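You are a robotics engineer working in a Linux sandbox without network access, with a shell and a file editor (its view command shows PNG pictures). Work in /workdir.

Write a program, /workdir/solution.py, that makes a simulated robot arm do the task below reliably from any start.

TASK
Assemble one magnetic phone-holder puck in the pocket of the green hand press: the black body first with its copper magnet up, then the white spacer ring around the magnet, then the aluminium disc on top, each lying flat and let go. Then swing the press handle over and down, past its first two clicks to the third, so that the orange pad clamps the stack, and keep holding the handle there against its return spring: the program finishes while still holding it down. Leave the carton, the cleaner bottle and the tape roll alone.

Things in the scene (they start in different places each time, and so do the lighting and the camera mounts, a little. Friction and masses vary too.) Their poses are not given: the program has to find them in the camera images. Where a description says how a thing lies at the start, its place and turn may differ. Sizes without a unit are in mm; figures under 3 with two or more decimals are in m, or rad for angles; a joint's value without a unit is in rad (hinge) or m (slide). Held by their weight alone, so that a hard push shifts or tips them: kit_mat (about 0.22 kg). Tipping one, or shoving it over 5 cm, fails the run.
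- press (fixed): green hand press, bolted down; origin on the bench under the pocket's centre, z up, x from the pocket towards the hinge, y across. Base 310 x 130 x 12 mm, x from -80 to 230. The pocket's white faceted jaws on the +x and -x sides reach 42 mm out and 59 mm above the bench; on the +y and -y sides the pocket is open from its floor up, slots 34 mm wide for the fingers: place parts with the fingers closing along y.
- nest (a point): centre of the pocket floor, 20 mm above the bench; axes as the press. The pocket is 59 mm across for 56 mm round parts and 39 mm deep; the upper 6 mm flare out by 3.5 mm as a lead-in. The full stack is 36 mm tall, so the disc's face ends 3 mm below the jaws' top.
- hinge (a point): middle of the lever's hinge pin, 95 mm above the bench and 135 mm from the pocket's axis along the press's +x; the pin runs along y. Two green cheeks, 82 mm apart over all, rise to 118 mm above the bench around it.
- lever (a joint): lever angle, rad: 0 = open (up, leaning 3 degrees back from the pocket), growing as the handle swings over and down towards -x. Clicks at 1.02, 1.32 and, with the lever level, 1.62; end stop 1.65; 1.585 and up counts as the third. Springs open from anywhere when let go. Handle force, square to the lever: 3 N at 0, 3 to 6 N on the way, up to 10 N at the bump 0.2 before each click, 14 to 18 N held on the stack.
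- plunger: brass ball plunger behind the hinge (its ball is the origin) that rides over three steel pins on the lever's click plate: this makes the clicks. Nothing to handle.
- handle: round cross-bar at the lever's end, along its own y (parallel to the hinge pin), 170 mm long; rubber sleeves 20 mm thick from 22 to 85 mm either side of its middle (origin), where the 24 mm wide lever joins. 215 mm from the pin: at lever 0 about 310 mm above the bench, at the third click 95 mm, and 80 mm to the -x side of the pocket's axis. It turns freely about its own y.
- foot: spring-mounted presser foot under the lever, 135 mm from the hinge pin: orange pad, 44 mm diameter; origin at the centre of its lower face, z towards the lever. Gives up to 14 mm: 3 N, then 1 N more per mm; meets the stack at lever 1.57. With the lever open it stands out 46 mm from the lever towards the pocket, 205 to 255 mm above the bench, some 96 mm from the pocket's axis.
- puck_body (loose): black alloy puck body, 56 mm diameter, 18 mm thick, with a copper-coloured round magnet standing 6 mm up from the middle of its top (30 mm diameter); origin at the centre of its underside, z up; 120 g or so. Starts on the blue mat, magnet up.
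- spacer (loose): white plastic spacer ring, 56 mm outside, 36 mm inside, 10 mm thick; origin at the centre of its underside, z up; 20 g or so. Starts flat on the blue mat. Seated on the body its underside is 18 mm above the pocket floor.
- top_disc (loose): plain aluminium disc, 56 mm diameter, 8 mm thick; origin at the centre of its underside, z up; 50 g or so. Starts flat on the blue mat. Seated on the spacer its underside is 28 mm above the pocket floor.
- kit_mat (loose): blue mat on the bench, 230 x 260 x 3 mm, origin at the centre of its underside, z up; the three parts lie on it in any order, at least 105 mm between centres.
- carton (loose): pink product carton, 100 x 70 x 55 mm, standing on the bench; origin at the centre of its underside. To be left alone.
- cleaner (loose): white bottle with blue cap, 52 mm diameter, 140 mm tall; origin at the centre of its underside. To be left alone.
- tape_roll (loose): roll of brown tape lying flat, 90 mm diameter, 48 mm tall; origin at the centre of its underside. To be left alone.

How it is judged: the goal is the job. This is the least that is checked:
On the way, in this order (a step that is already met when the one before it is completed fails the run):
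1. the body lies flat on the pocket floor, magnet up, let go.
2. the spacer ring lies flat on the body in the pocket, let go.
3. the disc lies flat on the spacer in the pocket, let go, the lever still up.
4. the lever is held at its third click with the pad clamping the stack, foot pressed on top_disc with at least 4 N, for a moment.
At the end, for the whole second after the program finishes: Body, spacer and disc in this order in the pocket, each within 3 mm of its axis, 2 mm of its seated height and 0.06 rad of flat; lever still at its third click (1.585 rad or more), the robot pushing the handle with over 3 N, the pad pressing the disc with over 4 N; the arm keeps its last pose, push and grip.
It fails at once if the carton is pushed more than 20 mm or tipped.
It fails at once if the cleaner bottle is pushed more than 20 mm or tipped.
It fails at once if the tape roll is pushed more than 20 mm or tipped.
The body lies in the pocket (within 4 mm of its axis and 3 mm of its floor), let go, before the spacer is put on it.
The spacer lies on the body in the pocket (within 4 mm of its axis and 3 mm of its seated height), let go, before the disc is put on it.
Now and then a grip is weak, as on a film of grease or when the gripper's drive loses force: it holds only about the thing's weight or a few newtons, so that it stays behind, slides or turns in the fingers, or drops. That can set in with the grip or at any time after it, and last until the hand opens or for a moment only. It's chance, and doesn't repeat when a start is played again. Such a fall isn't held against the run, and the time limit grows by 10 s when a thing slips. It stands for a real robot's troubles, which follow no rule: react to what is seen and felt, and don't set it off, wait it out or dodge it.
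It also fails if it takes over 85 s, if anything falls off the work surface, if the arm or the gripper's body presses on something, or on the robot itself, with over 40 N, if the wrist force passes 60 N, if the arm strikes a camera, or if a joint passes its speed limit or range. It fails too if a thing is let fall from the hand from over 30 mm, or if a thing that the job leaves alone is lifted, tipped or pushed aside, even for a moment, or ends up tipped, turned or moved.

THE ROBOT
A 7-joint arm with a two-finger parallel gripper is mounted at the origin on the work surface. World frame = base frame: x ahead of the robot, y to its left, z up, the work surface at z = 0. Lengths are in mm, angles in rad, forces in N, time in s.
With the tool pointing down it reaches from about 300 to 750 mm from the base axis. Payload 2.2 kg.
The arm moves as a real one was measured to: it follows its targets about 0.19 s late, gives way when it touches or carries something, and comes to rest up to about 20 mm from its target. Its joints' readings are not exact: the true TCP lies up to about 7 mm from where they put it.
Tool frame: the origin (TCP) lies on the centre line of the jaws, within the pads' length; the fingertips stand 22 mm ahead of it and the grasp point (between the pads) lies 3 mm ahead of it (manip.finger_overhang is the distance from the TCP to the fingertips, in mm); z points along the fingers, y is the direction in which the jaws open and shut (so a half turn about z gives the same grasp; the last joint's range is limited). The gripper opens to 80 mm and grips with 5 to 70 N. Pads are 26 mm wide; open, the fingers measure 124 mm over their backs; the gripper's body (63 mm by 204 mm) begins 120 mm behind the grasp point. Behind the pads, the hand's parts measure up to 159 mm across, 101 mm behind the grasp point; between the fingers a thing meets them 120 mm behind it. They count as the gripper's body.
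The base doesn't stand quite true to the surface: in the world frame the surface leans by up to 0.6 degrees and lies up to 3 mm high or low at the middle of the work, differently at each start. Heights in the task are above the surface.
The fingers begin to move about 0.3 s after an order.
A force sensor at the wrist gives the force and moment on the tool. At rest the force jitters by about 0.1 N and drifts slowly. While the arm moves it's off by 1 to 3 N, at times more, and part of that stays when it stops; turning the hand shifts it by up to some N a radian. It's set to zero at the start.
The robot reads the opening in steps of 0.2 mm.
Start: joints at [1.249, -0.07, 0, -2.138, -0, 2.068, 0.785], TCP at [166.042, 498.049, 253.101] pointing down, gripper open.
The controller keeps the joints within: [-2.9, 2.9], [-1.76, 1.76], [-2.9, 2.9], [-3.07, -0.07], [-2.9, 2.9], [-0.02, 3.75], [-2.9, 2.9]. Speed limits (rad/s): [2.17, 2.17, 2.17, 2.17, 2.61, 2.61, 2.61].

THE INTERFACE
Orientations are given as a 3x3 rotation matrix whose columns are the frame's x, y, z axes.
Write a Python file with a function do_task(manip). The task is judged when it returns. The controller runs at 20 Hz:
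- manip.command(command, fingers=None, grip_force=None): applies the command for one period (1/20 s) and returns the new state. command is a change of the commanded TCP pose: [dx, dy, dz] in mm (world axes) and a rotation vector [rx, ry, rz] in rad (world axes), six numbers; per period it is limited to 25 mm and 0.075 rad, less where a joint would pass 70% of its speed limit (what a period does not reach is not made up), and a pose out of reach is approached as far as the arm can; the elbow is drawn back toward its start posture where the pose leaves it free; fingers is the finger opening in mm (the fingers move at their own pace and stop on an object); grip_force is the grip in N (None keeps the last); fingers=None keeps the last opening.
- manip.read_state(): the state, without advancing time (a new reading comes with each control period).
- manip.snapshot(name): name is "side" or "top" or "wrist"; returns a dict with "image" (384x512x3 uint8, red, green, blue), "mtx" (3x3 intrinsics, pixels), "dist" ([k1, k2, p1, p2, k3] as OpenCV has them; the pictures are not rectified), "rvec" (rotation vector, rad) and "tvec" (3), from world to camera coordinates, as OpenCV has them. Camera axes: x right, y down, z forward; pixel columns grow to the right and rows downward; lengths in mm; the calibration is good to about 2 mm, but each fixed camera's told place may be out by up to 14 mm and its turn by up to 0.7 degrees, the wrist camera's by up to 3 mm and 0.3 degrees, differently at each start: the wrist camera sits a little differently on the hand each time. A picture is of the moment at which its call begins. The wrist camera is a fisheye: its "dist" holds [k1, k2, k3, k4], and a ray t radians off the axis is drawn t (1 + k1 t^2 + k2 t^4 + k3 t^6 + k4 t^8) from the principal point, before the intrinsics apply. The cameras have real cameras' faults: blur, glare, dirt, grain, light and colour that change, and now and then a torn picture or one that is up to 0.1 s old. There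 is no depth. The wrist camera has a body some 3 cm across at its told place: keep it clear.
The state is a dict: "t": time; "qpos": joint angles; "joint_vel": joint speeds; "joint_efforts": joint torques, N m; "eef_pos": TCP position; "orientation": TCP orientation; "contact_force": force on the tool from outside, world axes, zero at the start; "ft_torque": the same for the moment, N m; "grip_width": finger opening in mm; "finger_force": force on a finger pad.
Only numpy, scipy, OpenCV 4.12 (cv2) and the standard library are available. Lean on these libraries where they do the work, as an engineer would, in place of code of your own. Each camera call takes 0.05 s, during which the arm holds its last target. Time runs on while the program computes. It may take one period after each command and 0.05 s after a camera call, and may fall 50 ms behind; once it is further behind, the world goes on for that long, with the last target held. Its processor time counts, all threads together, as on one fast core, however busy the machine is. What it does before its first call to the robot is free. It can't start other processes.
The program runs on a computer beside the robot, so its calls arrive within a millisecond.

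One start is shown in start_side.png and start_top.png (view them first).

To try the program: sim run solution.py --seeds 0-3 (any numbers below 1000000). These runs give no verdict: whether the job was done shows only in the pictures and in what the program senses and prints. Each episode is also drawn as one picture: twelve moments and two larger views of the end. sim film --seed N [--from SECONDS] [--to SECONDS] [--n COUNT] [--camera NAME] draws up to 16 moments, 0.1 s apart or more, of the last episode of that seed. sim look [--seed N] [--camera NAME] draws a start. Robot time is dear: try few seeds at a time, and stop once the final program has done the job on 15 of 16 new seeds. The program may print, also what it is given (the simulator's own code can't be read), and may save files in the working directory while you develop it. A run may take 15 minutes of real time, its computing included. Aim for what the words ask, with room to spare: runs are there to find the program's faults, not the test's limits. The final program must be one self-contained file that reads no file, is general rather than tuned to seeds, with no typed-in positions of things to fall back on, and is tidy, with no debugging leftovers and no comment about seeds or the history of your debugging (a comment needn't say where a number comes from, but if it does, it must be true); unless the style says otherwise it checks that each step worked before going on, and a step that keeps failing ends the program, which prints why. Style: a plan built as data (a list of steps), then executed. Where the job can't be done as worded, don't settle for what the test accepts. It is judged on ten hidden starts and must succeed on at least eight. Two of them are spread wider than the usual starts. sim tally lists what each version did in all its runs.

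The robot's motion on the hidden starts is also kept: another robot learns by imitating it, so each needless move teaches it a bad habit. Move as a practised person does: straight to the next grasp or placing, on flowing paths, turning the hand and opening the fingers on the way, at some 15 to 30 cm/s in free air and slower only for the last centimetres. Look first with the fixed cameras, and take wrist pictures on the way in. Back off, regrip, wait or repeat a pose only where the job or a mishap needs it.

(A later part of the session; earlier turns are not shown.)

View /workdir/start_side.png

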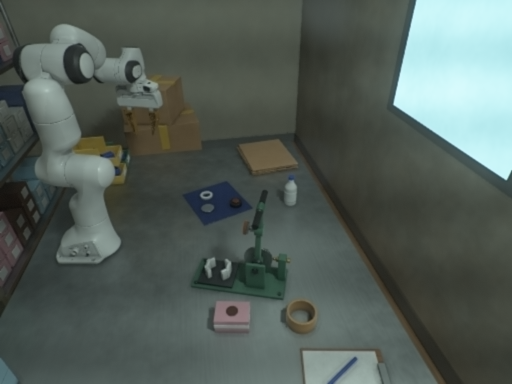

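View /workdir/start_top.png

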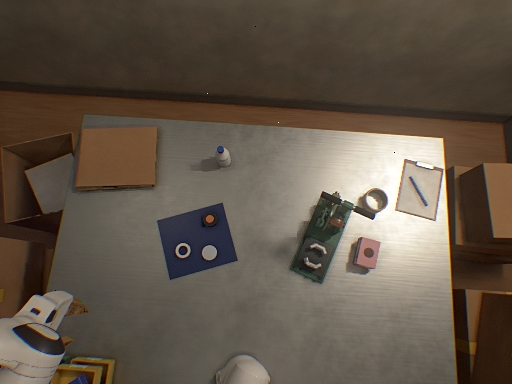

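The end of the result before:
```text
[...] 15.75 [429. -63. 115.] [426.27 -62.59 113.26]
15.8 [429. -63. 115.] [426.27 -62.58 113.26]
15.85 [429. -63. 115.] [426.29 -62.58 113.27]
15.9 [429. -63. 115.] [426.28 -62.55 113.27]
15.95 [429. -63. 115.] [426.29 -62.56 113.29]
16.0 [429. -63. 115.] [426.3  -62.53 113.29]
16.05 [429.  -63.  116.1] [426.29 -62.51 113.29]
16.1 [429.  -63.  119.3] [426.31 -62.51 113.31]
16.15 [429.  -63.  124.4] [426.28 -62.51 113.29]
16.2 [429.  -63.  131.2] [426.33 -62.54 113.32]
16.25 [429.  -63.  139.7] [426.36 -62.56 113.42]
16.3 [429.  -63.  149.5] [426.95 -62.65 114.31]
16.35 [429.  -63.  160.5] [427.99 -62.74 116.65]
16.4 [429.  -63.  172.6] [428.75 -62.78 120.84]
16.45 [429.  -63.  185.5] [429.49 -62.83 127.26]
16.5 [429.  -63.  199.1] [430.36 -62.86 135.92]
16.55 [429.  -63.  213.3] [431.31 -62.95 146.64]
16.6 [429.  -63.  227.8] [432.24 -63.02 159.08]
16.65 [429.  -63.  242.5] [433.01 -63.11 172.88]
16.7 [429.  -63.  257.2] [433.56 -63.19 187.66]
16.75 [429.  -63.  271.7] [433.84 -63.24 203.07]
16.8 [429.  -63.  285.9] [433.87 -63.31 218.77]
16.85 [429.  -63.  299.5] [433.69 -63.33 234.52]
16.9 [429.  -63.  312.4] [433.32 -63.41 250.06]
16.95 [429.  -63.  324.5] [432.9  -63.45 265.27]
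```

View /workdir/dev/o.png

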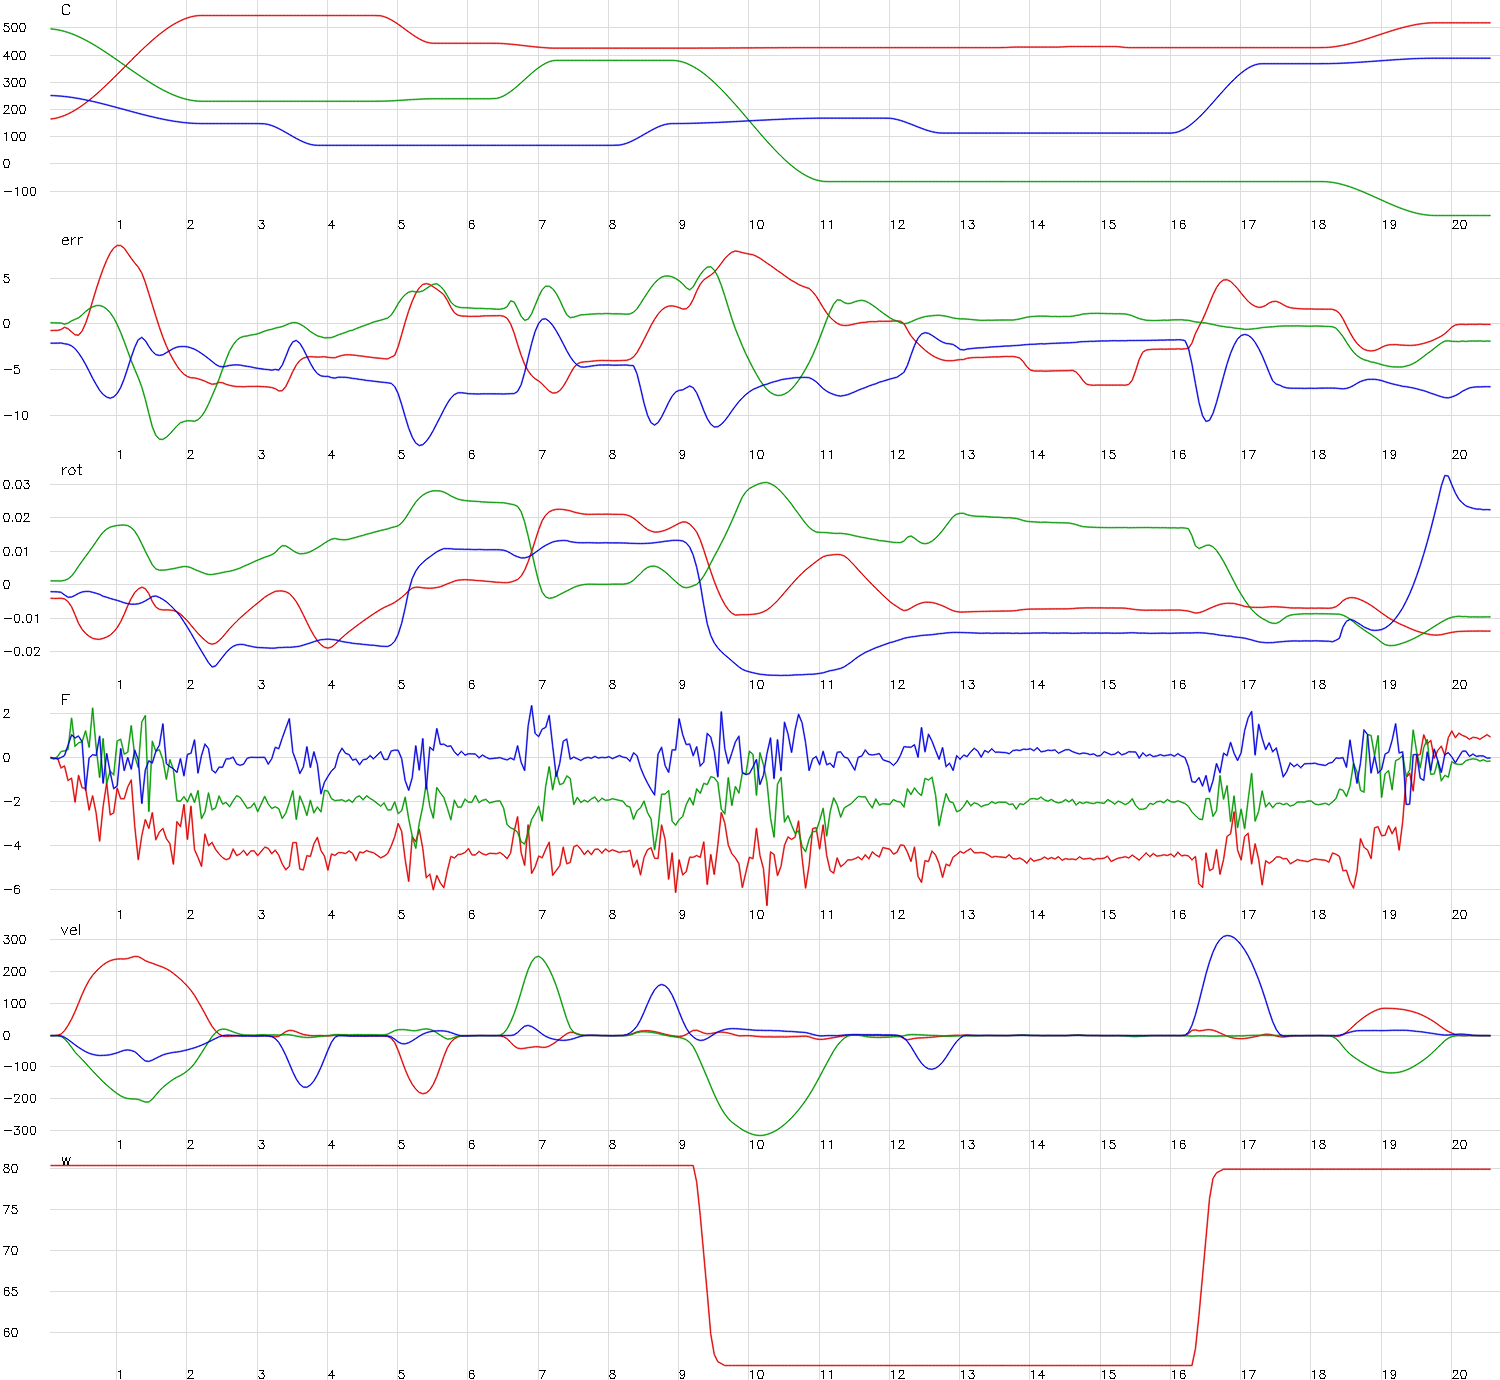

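```bash
cd /workdir; cat > dev/kin.py <<'E'
import numpy as np
A=[0,0,0,82.5,-82.5,0,88]; D=[333,0,316,0,384,0,0]; AL=np.array([0,-1,1,1,-1,1,1])*np.pi/2
def fk(q,L=107+103.4):
    T=np.eye(4); o=[];z=[]
    for a,d,al,th in zip(A,D,AL,q):
        ca,sa,c,s=np.cos(al),np.sin(al),np.cos(th),np.sin(th)
        T=T@np.array([[c,-s,0,a],[s*ca,c*ca,-sa,-sa*d],[s*sa,c*sa,ca,ca*d],[0,0,0,1]]); o.append(T[:3,3]); z.append(T[:3,2])
    p=T[:3,3]+L*T[:3,2]; o=np.array(o); z=np.array(z)
    c=np.sqrt(.5); R=T[:3,:3]@np.array([[c,c,0],[-c,c,0],[0,0,1]])
    return p,R,np.vstack([np.cross(z,p-o).T,z.T])
E
cat > dev/a2.py <<'E'
import pickle,numpy as np,sys
sys.path.insert(0,'dev'); np.set_printoptions(precision=4,suppress=True,linewidth=150)
from plot import plot
from kin import fk
from exp1 import down,Ro
log,pics=pickle.load(open('data/exp1.pkl','rb'))
t=np.array([s['t'] for _,_,s in log]); C=np.array([p for p,_,_ in log]); Y=np.array([y for _,y,_ in log]); P=np.array([s['eef_pos'] for _,_,s in log])
Q=np.array([s['qpos'] for _,_,s in log])
for i in (0,100,300):
    p,R,J=fk(Q[i],0); print(R.T@(P[i]-p), Ro.from_matrix(R.T@log[i][2]['orientation']).as_rotvec())
L=(R.T@(P[i]-p))[2]
Js=np.array([fk(q,L)[2] for q in Q]); V=np.gradient(Q,t,axis=0); Ac=np.gradient(V,t,axis=0)
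W=np.array([1,1,1,300,300,300.])
for d in (.15,.17,.19,.21):
  Cd=np.array([np.interp(t-d,t,c) for c in C.T]).T; Yd=np.interp(t-d,t,Y)
  E=np.c_[P-Cd,[Ro.from_matrix(s['orientation']@down(y).T).as_rotvec() for y,(_,_,s) in zip(Yd,log)]]*W
  for w in (.0005,.001,.002,.004,.008):
    Z=np.zeros_like(Q)
    for i in range(1,len(t)):
        dq=Q[i]-Q[i-1]; Z[i]=np.sign(dq)+(Z[i-1]-np.sign(dq))*np.exp(-abs(dq)/w)
    X=np.concatenate([Js*F[:,None,:] for F in (Z,V,Ac,np.ones_like(Z))],2)*W[None,:,None]
    c=np.linalg.lstsq(X.reshape(-1,28),E.ravel(),rcond=None)[0]; r=E-X@c
    print(d,w,r.std(0),E.std(0))
    if d==.19 and w==.002: print(c.reshape(4,7)); plot([('E',t,E[:,:3]),('r',t,r[:,:3]),('E',t,E[:,3:]),('r',t,r[:,3:]),('Z',t,Z+np.arange(7)*2.5)])
E
python3 dev/a2.py
```

```text
[ -0.   -0.  290.3] [ 0.     -0.      0.0004]
[  0.    0.  290.3] [-0.      0.      0.0004]
[  0.    0.  290.3] [-0.      0.      0.0004]
0.15 0.0005 [3.0957 1.5539 2.5039 1.769  2.2261 1.5857] [5.6026 5.0521 5.6222 2.982  3.6232 8.4722]
0.15 0.001 [3.1245 1.5784 2.4685 1.752  2.2234 1.3853] [5.6026 5.0521 5.6222 2.982  3.6232 8.4722]
0.15 0.002 [3.1019 1.6287 2.4328 1.7659 2.2818 1.288 ] [5.6026 5.0521 5.6222 2.982  3.6232 8.4722]
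0.15 0.004 [3.0486 1.6889 2.3986 1.8054 2.4195 1.2742] [5.6026 5.0521 5.6222 2.982  3.6232 8.4722]
0.15 0.008 [3.0107 1.7325 2.3845 1.8693 2.5846 1.3081] [5.6026 5.0521 5.6222 2.982  3.6232 8.4722]
0.17 0.0005 [3.076  1.5312 2.5268 1.7522 2.185  1.5762] [4.7489 3.733  4.5077 2.9783 3.628  6.6498]
0.17 0.001 [3.1074 1.5511 2.4855 1.7316 2.1821 1.3685] [4.7489 3.733  4.5077 2.9783 3.628  6.6498]
0.17 0.002 [3.0865 1.6003 2.4432 1.7432 2.2439 1.2619] [4.7489 3.733  4.5077 2.9783 3.628  6.6498]
0.17 0.004 [3.0339 1.663  2.4022 1.7824 2.3885 1.2404] [4.7489 3.733  4.5077 2.9783 3.628  6.6498]
0.17 0.008 [2.997  1.7109 2.3819 1.8476 2.5601 1.2684] [4.7489 3.733  4.5077 2.9783 3.628  6.6498]
0.19 0.0005 [3.0641 1.5196 2.5615 1.7404 2.1476 1.5752] [4.1818 2.9569 3.543  2.9747 3.6328 5.1413]
0.19 0.001 [3.0979 1.5345 2.5149 1.7162 2.1443 1.3613] [4.1818 2.9569 3.543  2.9747 3.6328 5.1413]
0.19 0.002 [3.0788 1.5822 2.4664 1.7254 2.2097 1.246 ] [4.1818 2.9569 3.543  2.9747 3.6328 5.1413]
[[-0.0014 -0.0021 -0.0008 -0.002  -0.0097 -0.0106 -0.0211]
 [ 0.0124 -0.0544  0.0026 -0.0469 -0.001  -0.056  -0.001 ]
 [-0.0026 -0.0039  0.0009 -0.      0.0005  0.0003  0.0044]
 [-0.004   0.0107  0.0059 -0.0001  0.0031  0.0044 -0.0003]]
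0.19 0.004 [3.027  1.6469 2.419  1.7641 2.361  1.2168] [4.1818 2.9569 3.543  2.9747 3.6328 5.1413]
0.19 0.008 [2.9914 1.6991 2.3926 1.8306 2.5392 1.2383] [4.1818 2.9569 3.543  2.9747 3.6328 5.1413]
0.21 0.0005 [3.0603 1.5127 2.5968 1.7313 2.1132 1.58  ] [4.0047 3.1797 2.8837 2.9711 3.6377 4.2594]
0.21 0.001 [3.0959 1.5219 2.5462 1.703  2.1088 1.362 ] [4.0047 3.1797 2.8837 2.9711 3.6377 4.2594]
0.21 0.002 [3.0777 1.5674 2.4926 1.7094 2.177  1.2387] [4.0047 3.1797 2.8837 2.9711 3.6377 4.2594]
0.21 0.004 [3.0258 1.6339 2.4393 1.7473 2.3345 1.2007] [4.0047 3.1797 2.8837 2.9711 3.6377 4.2594]
0.21 0.008 [2.9909 1.69   2.4067 1.8149 2.5186 1.2135] [4.0047 3.1797 2.8837 2.9711 3.6377 4.2594]
```

```bash
cd /workdir; cat > dev/a3.py <<'E'
import pickle,numpy as np,sys,cv2
sys.path.insert(0,'dev')
from top import Picture
log,pics=pickle.load(open('data/exp1.pkl','rb'))
def pv(pic,c,yaw,half,step):
    a=np.arange(-half,half+.01,step); y,x=np.meshgrid(-a,-a); cs,sn=np.cos(yaw),np.sin(yaw)
    P=np.dstack([c[0]+cs*x-sn*y,c[1]+sn*x+cs*y,0*x+c[2]])
    im=cv2.remap(pic.image,pic.project(P).astype(np.float32),None,cv2.INTER_CUBIC)
    im=np.clip(im*1.3,0,255).astype(np.uint8)
    for k in range(-half,half+1,10):
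        for j in range(-half,half+1,10):
            cv2.circle(im,(int((k+half)/step),int((j+half)/step)),2 if k and j else 3,(255,0,0),-1)
    return im
o=[]
for i in (5,7):
    p=Picture(pics[i][0],True)
    o.append(np.hstack([pv(p,(425,-66,z),-.61,90,.2) for z in (59,20)]))
cv2.imwrite('dev/o.png',np.vstack(o)[...,::-1])
im=[cv2.resize(pickle.load(open('data/s%d.pkl'%s,'rb'))['wrist']['image'][195:295,180:400],None,fx=2,fy=2,interpolation=cv2.INTER_CUBIC) for s in range(16)]
for i in im:
    cv2.drawMarker(i,(84,46),(0,255,0),0,10);cv2.drawMarker(i,(354,46),(0,255,0),0,10)
cv2.imwrite('dev/o2.png',np.vstack([np.hstack(im[i*4:i*4+4]) for i in range(4)])[...,::-1])
E
python3 dev/a3.py
```

View /workdir/dev/o.png

View /workdir/dev/o2.png

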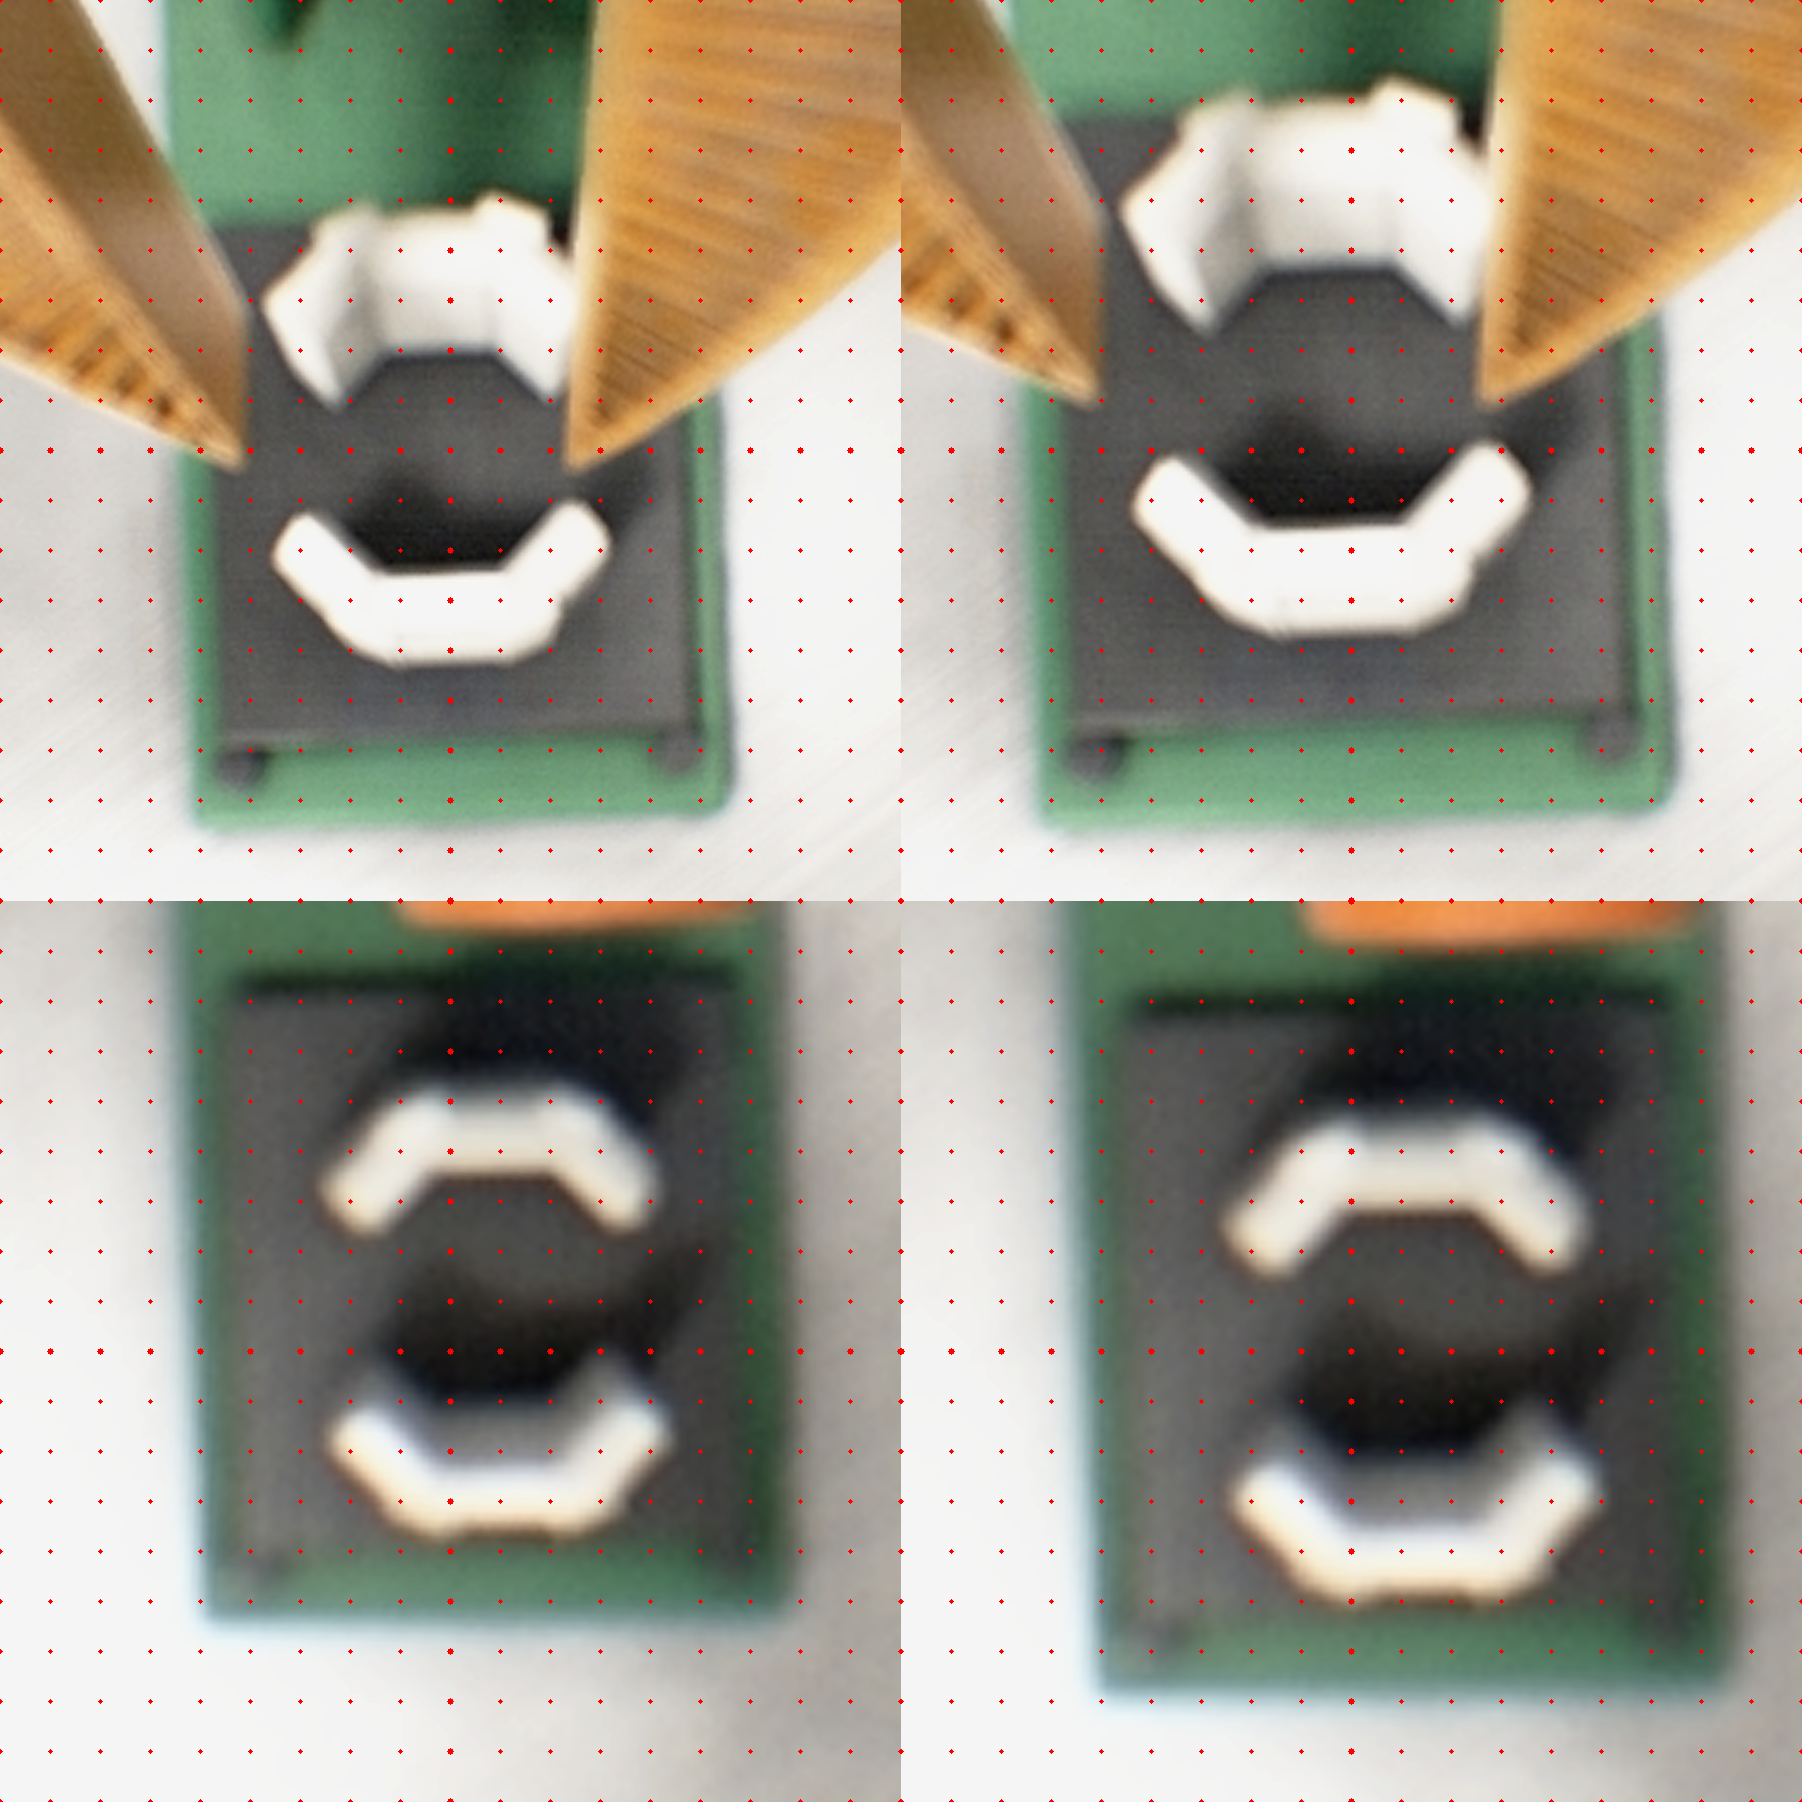

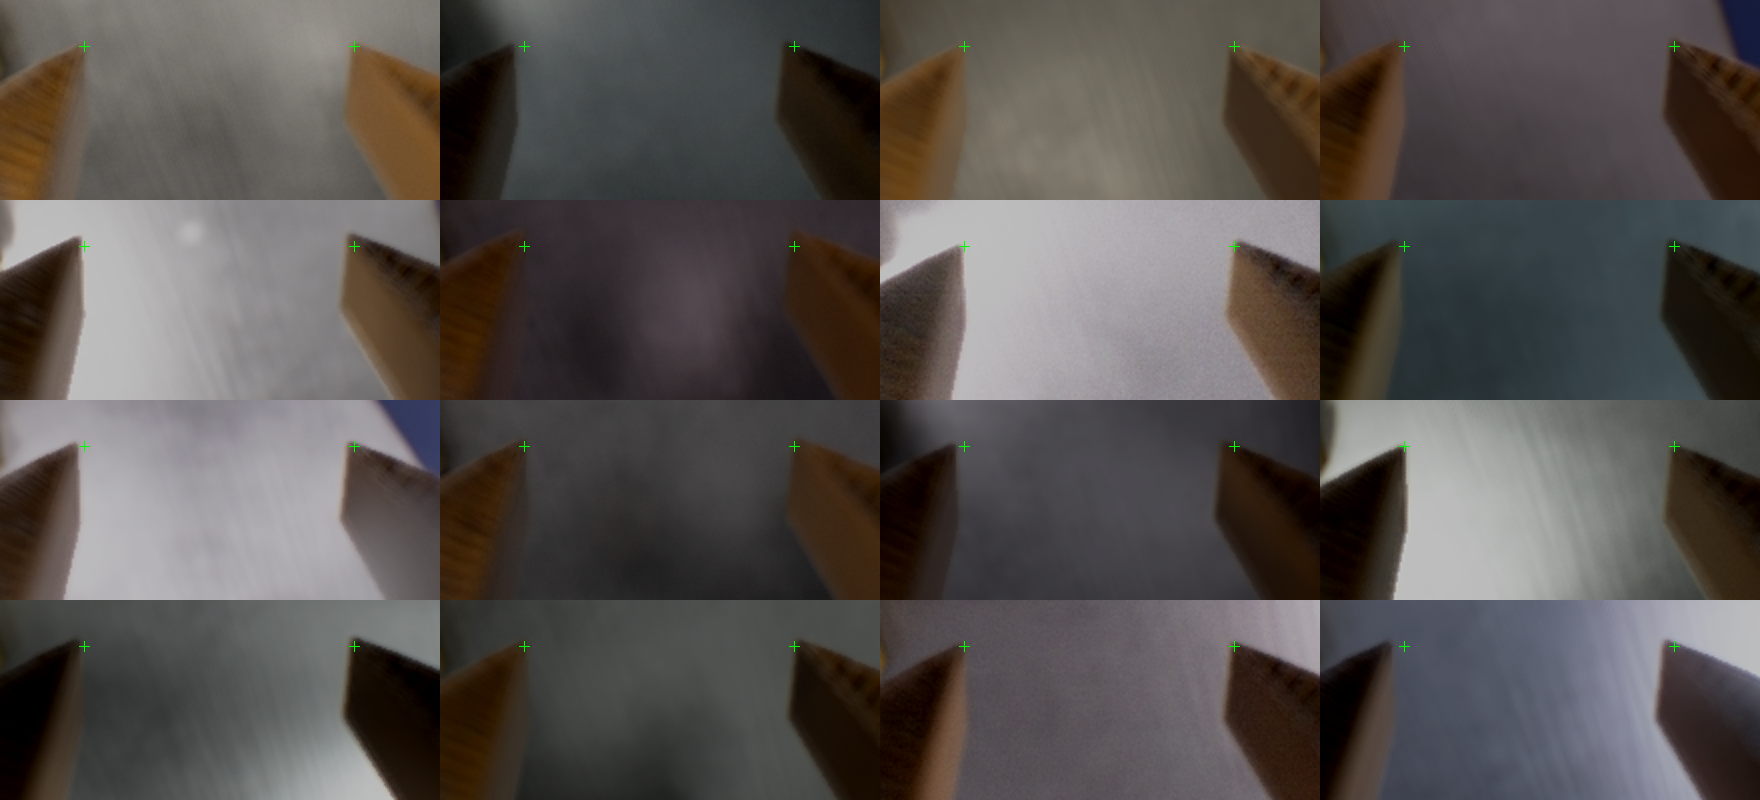

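```bash
cd /workdir; cat > dev/vis.py <<'E'
import cv2
import numpy as np
from scipy.spatial.transform import Rotation

def about_z(angle):
    return Rotation.from_rotvec([0.0, 0.0, angle]).as_matrix()

class Picture:
    """An image with its camera model."""

    def __init__(self, shot):
        self.image = shot["image"]
        self.mtx = np.array(shot["mtx"], float)
        self.dist = np.array(shot["dist"], float)
        self.axes = Rotation.from_rotvec(np.ravel(shot["rvec"])).as_matrix().T
        self.centre = -self.axes @ np.ravel(shot["tvec"])

    def project(self, points):
        local = (points.reshape(-1, 1, 3) - self.centre) @ self.axes
        if self.dist.size == 4:
            rays = local[..., :2] / np.maximum(local[..., 2:], 1.0)
            pixels = cv2.fisheye.distortPoints(rays, self.mtx, self.dist)
        else:
            pixels = cv2.projectPoints(local, np.zeros(3), np.zeros(3), self.mtx, self.dist)[0]
        return pixels.reshape(points.shape[:-1] + (2,)).astype(np.float32)

    def sample(self, pixels):
        return cv2.remap(self.image, pixels, None, cv2.INTER_LINEAR, borderMode=cv2.BORDER_REPLICATE).astype(np.float32)

    def plan_view(self, centre, half, step):
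        n = int(np.ceil(half / step / 5))
        dx, dy = np.meshgrid(*[np.arange(-n, n + 1) * 5.0 * step] * 2)
        pixels = self.project(centre + np.dstack([dx, dy, 0 * dx]))
        return self.sample(cv2.resize(pixels, None, fx=5, fy=5)[2:-2, 2:-2].copy())

def peak(score, step):
    row, col = np.unravel_index(np.argmax(score), score.shape)
    middle = (len(score) - 1) / 2
    return np.array([col - middle, row - middle, 0.0]) * step, score[row, col]

def line(start, end, z, count):
    """Edge points as rows of x, y, z and the normal's x, y."""
    along = np.subtract(end, start) / np.linalg.norm(np.subtract(end, start))
    return np.c_[np.linspace(start, end, count), np.tile([z, along[1], -along[0]], (count, 1))]

def arc(radius, z, middle, half_angle, count):
    angle = middle + np.linspace(-half_angle, half_angle, count)
    c, s = np.cos(angle), np.sin(angle)
    return np.c_[radius * c, radius * s, np.full(count, z), c, s]

def mirrored(edges):
    return np.vstack([edges, edges * [1, -1, 1, 1, -1]])

def placed(edges, origin, yaw):
    turn = about_z(yaw)
    return origin + edges[:, :3] @ turn.T, edges[:, 3:] @ turn[:, :2].T

def match_edges(picture, edges, origin, yaw, reach, step=1.5):
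    """Slide an edge model over the picture; return its best origin and a score up to 1."""
    points, normals = placed(edges, origin, yaw)
    middle = points.mean(axis=0)
    scale = (picture.centre[2] - middle[2]) / (picture.centre[2] - points[:, 2:])
    flat = (picture.centre + (points - picture.centre) * scale - middle)[:, :2]
    cells = np.rint(flat / step).astype(int)
    size = np.abs(cells).max()
    template = np.zeros((2 * size + 1, 2 * size + 1, 2), np.float32)
    double = 2 * np.arctan2(normals[:, 1], normals[:, 0])
    np.add.at(template, (cells[:, 1] + size, cells[:, 0] + size), np.c_[np.cos(double), np.sin(double)])
    view = np.log(cv2.GaussianBlur(picture.plan_view(middle, size * step + reach, step), (0, 0), 0.8) + 15)
    gx, gy = cv2.Sobel(view, -1, 1, 0), cv2.Sobel(view, -1, 0, 1)
    total = np.ones((1, 3), np.float32)
    xx, yy, xy = (cv2.transform(a * b, total) for a, b in ((gx, gx), (gy, gy), (gx, gy)))
    energy = xx + yy
    field = np.dstack([xx - yy, 2 * xy]) / (energy + 6 * np.median(energy[::3, ::3]) + 0.02)[..., None]
    shift, score = peak(cv2.matchTemplate(field, template, cv2.TM_CCORR), step)
    return origin + shift, score / len(edges)

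def fit_edges(picture, edges, origin, yaw, height_doubt, yaw_doubt, windows=(4.0, 2.5), dbg=None):
    """Fit an edge model's origin and yaw; also return the share of edge points that agree."""
    prior = np.array([0.02, 0.02, 0.3 / height_doubt, 0.3 / yaw_doubt, 0.5])
    moved = np.zeros(5)
    for window in windows:
        points, normals = placed(edges, origin + moved[:3], yaw + moved[3])
        offsets = np.arange(-window, window + 0.01, 0.25)
        tangents = normals[:, [1, 0, 2]] * [-1, 1, 0]
        across = points[:, None] + normals[:, None] * offsets[:, None]
        profile = sum(picture.sample(picture.project(across + side * tangents[:, None])) for side in (-0.8, 0, 0.8))
        slope = gaussian_filter1d(profile, 2.5, axis=1, order=1, mode="nearest")
        strength = np.linalg.norm(slope, axis=2)
        best, rows = strength.argmax(axis=1), np.arange(len(edges))
        height = strength[rows, best]
        weight = height / (height + 2.0) * (np.abs(offsets[best]) < window - 0.6)
        ray = (points - picture.centre) / (picture.centre[2] - points[:, 2:])
        lever = points - origin - moved[:3]
        jacobian = np.c_[normals[:, :2], (normals * ray).sum(axis=1), np.cross(lever, normals)[:, 2],
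                         -np.sign(slope[rows, best].sum(axis=1))]
        seen = offsets[best] + jacobian[:, :4] @ moved[:4]
        for tolerance in (3.0, 1.5, 0.8, 0.6, 0.6):
            trust = weight / (1 + ((seen - jacobian @ moved) / tolerance) ** 2) ** 2
            weighted = jacobian.T * trust
            moved = np.linalg.solve(weighted @ jacobian + np.diag(prior ** 2), weighted @ seen)
    agree = (np.abs(seen - jacobian @ moved) < 0.9) & (weight > 0.2)
    if dbg is not None: dbg.update(res=seen - jacobian @ moved, w=weight, bloom=moved[4], pts=points+normals*offsets[best][:,None], agree=agree)
    return origin + moved[:3], yaw + moved[3], agree.mean()
from scipy.ndimage import gaussian_filter1d
E
cat > dev/a4.py <<'E'
import pickle,sys,time
sys.path.insert(0,'dev')
from vis import *
np.set_printoptions(precision=2,suppress=True,linewidth=170); cv2.setNumThreads(1)
log,pics=pickle.load(open('data/exp1.pkl','rb'))
G=[line((-80,-55),(-80,55),12,16),line((-72,65),(-15,65),12,12),line((-72,-65),(-15,-65),12,12),line((-55,-42),(-55,42),20,12),line((-48,55),(-15,55),20,8),line((-48,-55),(-15,-55),20,8),
 line((-29.5,-10),(-29.5,10),53,10),line((-28,13.7),(-19,22.7),53,8),line((-28,-13.7),(-19,-22.7),53,8)]
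P=np.vstack(G); ims=[]
def show(p,d):
    im=cv2.resize(p.image,None,fx=3,fy=3,interpolation=cv2.INTER_CUBIC); uv=p.project(d['pts'])*3+1
    for u,a in zip(uv,d['agree']): cv2.circle(im,(int(u[0]),int(u[1])),2,(0,255,0) if a else (255,0,0),-1)
    c=np.clip(uv.mean(0).astype(int),280,[1256,872]); ims.append(im[c[1]-280:c[1]+280,c[0]-280:c[0]+280])
for i in (4,5,6):
    p=Picture(pics[i][0]); t=time.time()
    o,s=match_edges(p,P,np.array([429,-63,0.]),-.61,25); t1=time.time(); d={}
    r=fit_edges(p,P,o,-.61,5,.05,dbg=d); print(o,s,r,d['bloom'],t1-t,time.time()-t1); show(p,d)
    k=np.cumsum([0]+[len(g) for g in G]); print(np.array([np.median(d['res'][a:b]) for a,b in zip(k,k[1:])]))
M={'body':np.vstack([arc(28,18,0,1.9,30),arc(15,24,0,1.9,24)]),'spacer':np.vstack([arc(28,10,0,1.9,30),arc(18,10,np.pi,1.9,24)]),'disc':arc(28,8,0,1.9,40)}
for i,n,o in ((0,'body',(547,232)),(1,'body',(547,232)),(0,'disc',(445,241)),(2,'disc',(445,241)),(3,'spacer',(427,382)),(2,'spacer',(427,382))):
    p=Picture(pics[i][0]); t=time.time(); o=np.array([*o,3.]); v=o-p.centre; a=np.arctan2(v[1],v[0])
    o,s=match_edges(p,M[n],o,a,45); t1=time.time(); d={}
    r=fit_edges(p,M[n],o,a,.01,1e-4,dbg=d); print(n,o,s,r,d['bloom'],t1-t,time.time()-t1); show(p,d)
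cv2.imwrite('dev/o.png',np.vstack([np.hstack(ims[i*3:i*3+3]) for i in range(3)])[...,::-1])
import re
E
python3 dev/a4.py
```

View /workdir/dev/o.png

```text
[430.5 -69.    0. ] 0.8640515 (array([429.29, -68.47,   8.04]), np.float64(-0.5650032300804505), np.float64(0.648936170212766)) 0.6097057900171174 0.019681453704833984 0.004601240158081055
[ 0.08  0.24  0.1  -0.62 -1.01  1.39  0.09 -1.12 -1.12]
[430.5 -67.5   0. ] 0.8264025 (array([428.9 , -66.22,   8.57]), np.float64(-0.5558084977723424), np.float64(0.7340425531914894)) 0.954027710620918 0.015379905700683594 0.005085945129394531
[ 0.21  0.35  0.08 -0.36 -0.46  1.63  0.01 -1.15 -0.68]
[430.5 -73.5   0. ] 0.8603378 (array([433.06, -76.14,  -5.24]), np.float64(-0.5706604132274604), np.float64(0.7127659574468085)) -1.1176775754578359 0.015188455581665039 0.004374504089355469
[ 0.11  0.35  0.08  0.37 -0.6   0.52  0.   -0.44 -1.19]
body [545.5 227.5   3. ] 0.9251312 (array([546.09, 228.25,   3.  ]), np.float64(-0.377823279438725), np.float64(0.7777777777777778)) 0.8022804217944883 0.01378941535949707 0.0029900074005126953
body [545.5 229.    3. ] 0.8857779 (array([546.46, 228.59,   3.  ]), np.float64(-0.4187940052635968), np.float64(0.7962962962962963)) 0.7521681747464927 0.011445760726928711 0.0037376880645751953
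disc [440.5 235.    3. ] 0.94730264 (array([442.13, 235.66,   3.  ]), np.float64(-2.4258198779230575), np.float64(0.6)) 1.6799527540808807 0.01425027847290039 0.002683401107788086
disc [446.5 238.    3. ] 0.95125943 (array([444.68, 238.82,   3.  ]), np.float64(-0.42124611368654835), np.float64(1.0)) 1.3321218433167024 0.015755414962768555 0.003214120864868164
spacer [427.  380.5   3. ] 0.94888884 (array([426.15, 380.73,   3.  ]), np.float64(-0.33111126931580753), np.float64(0.7407407407407407)) 1.1222161433103262 0.012282609939575195 0.0032444000244140625
spacer [422.5 385.    3. ] 0.9776929 (array([422.42, 384.16,   3.  ]), np.float64(1.150823281270892), np.float64(0.9259259259259259)) 1.4642434597948324 0.010994434356689453 0.003113269805908203
```

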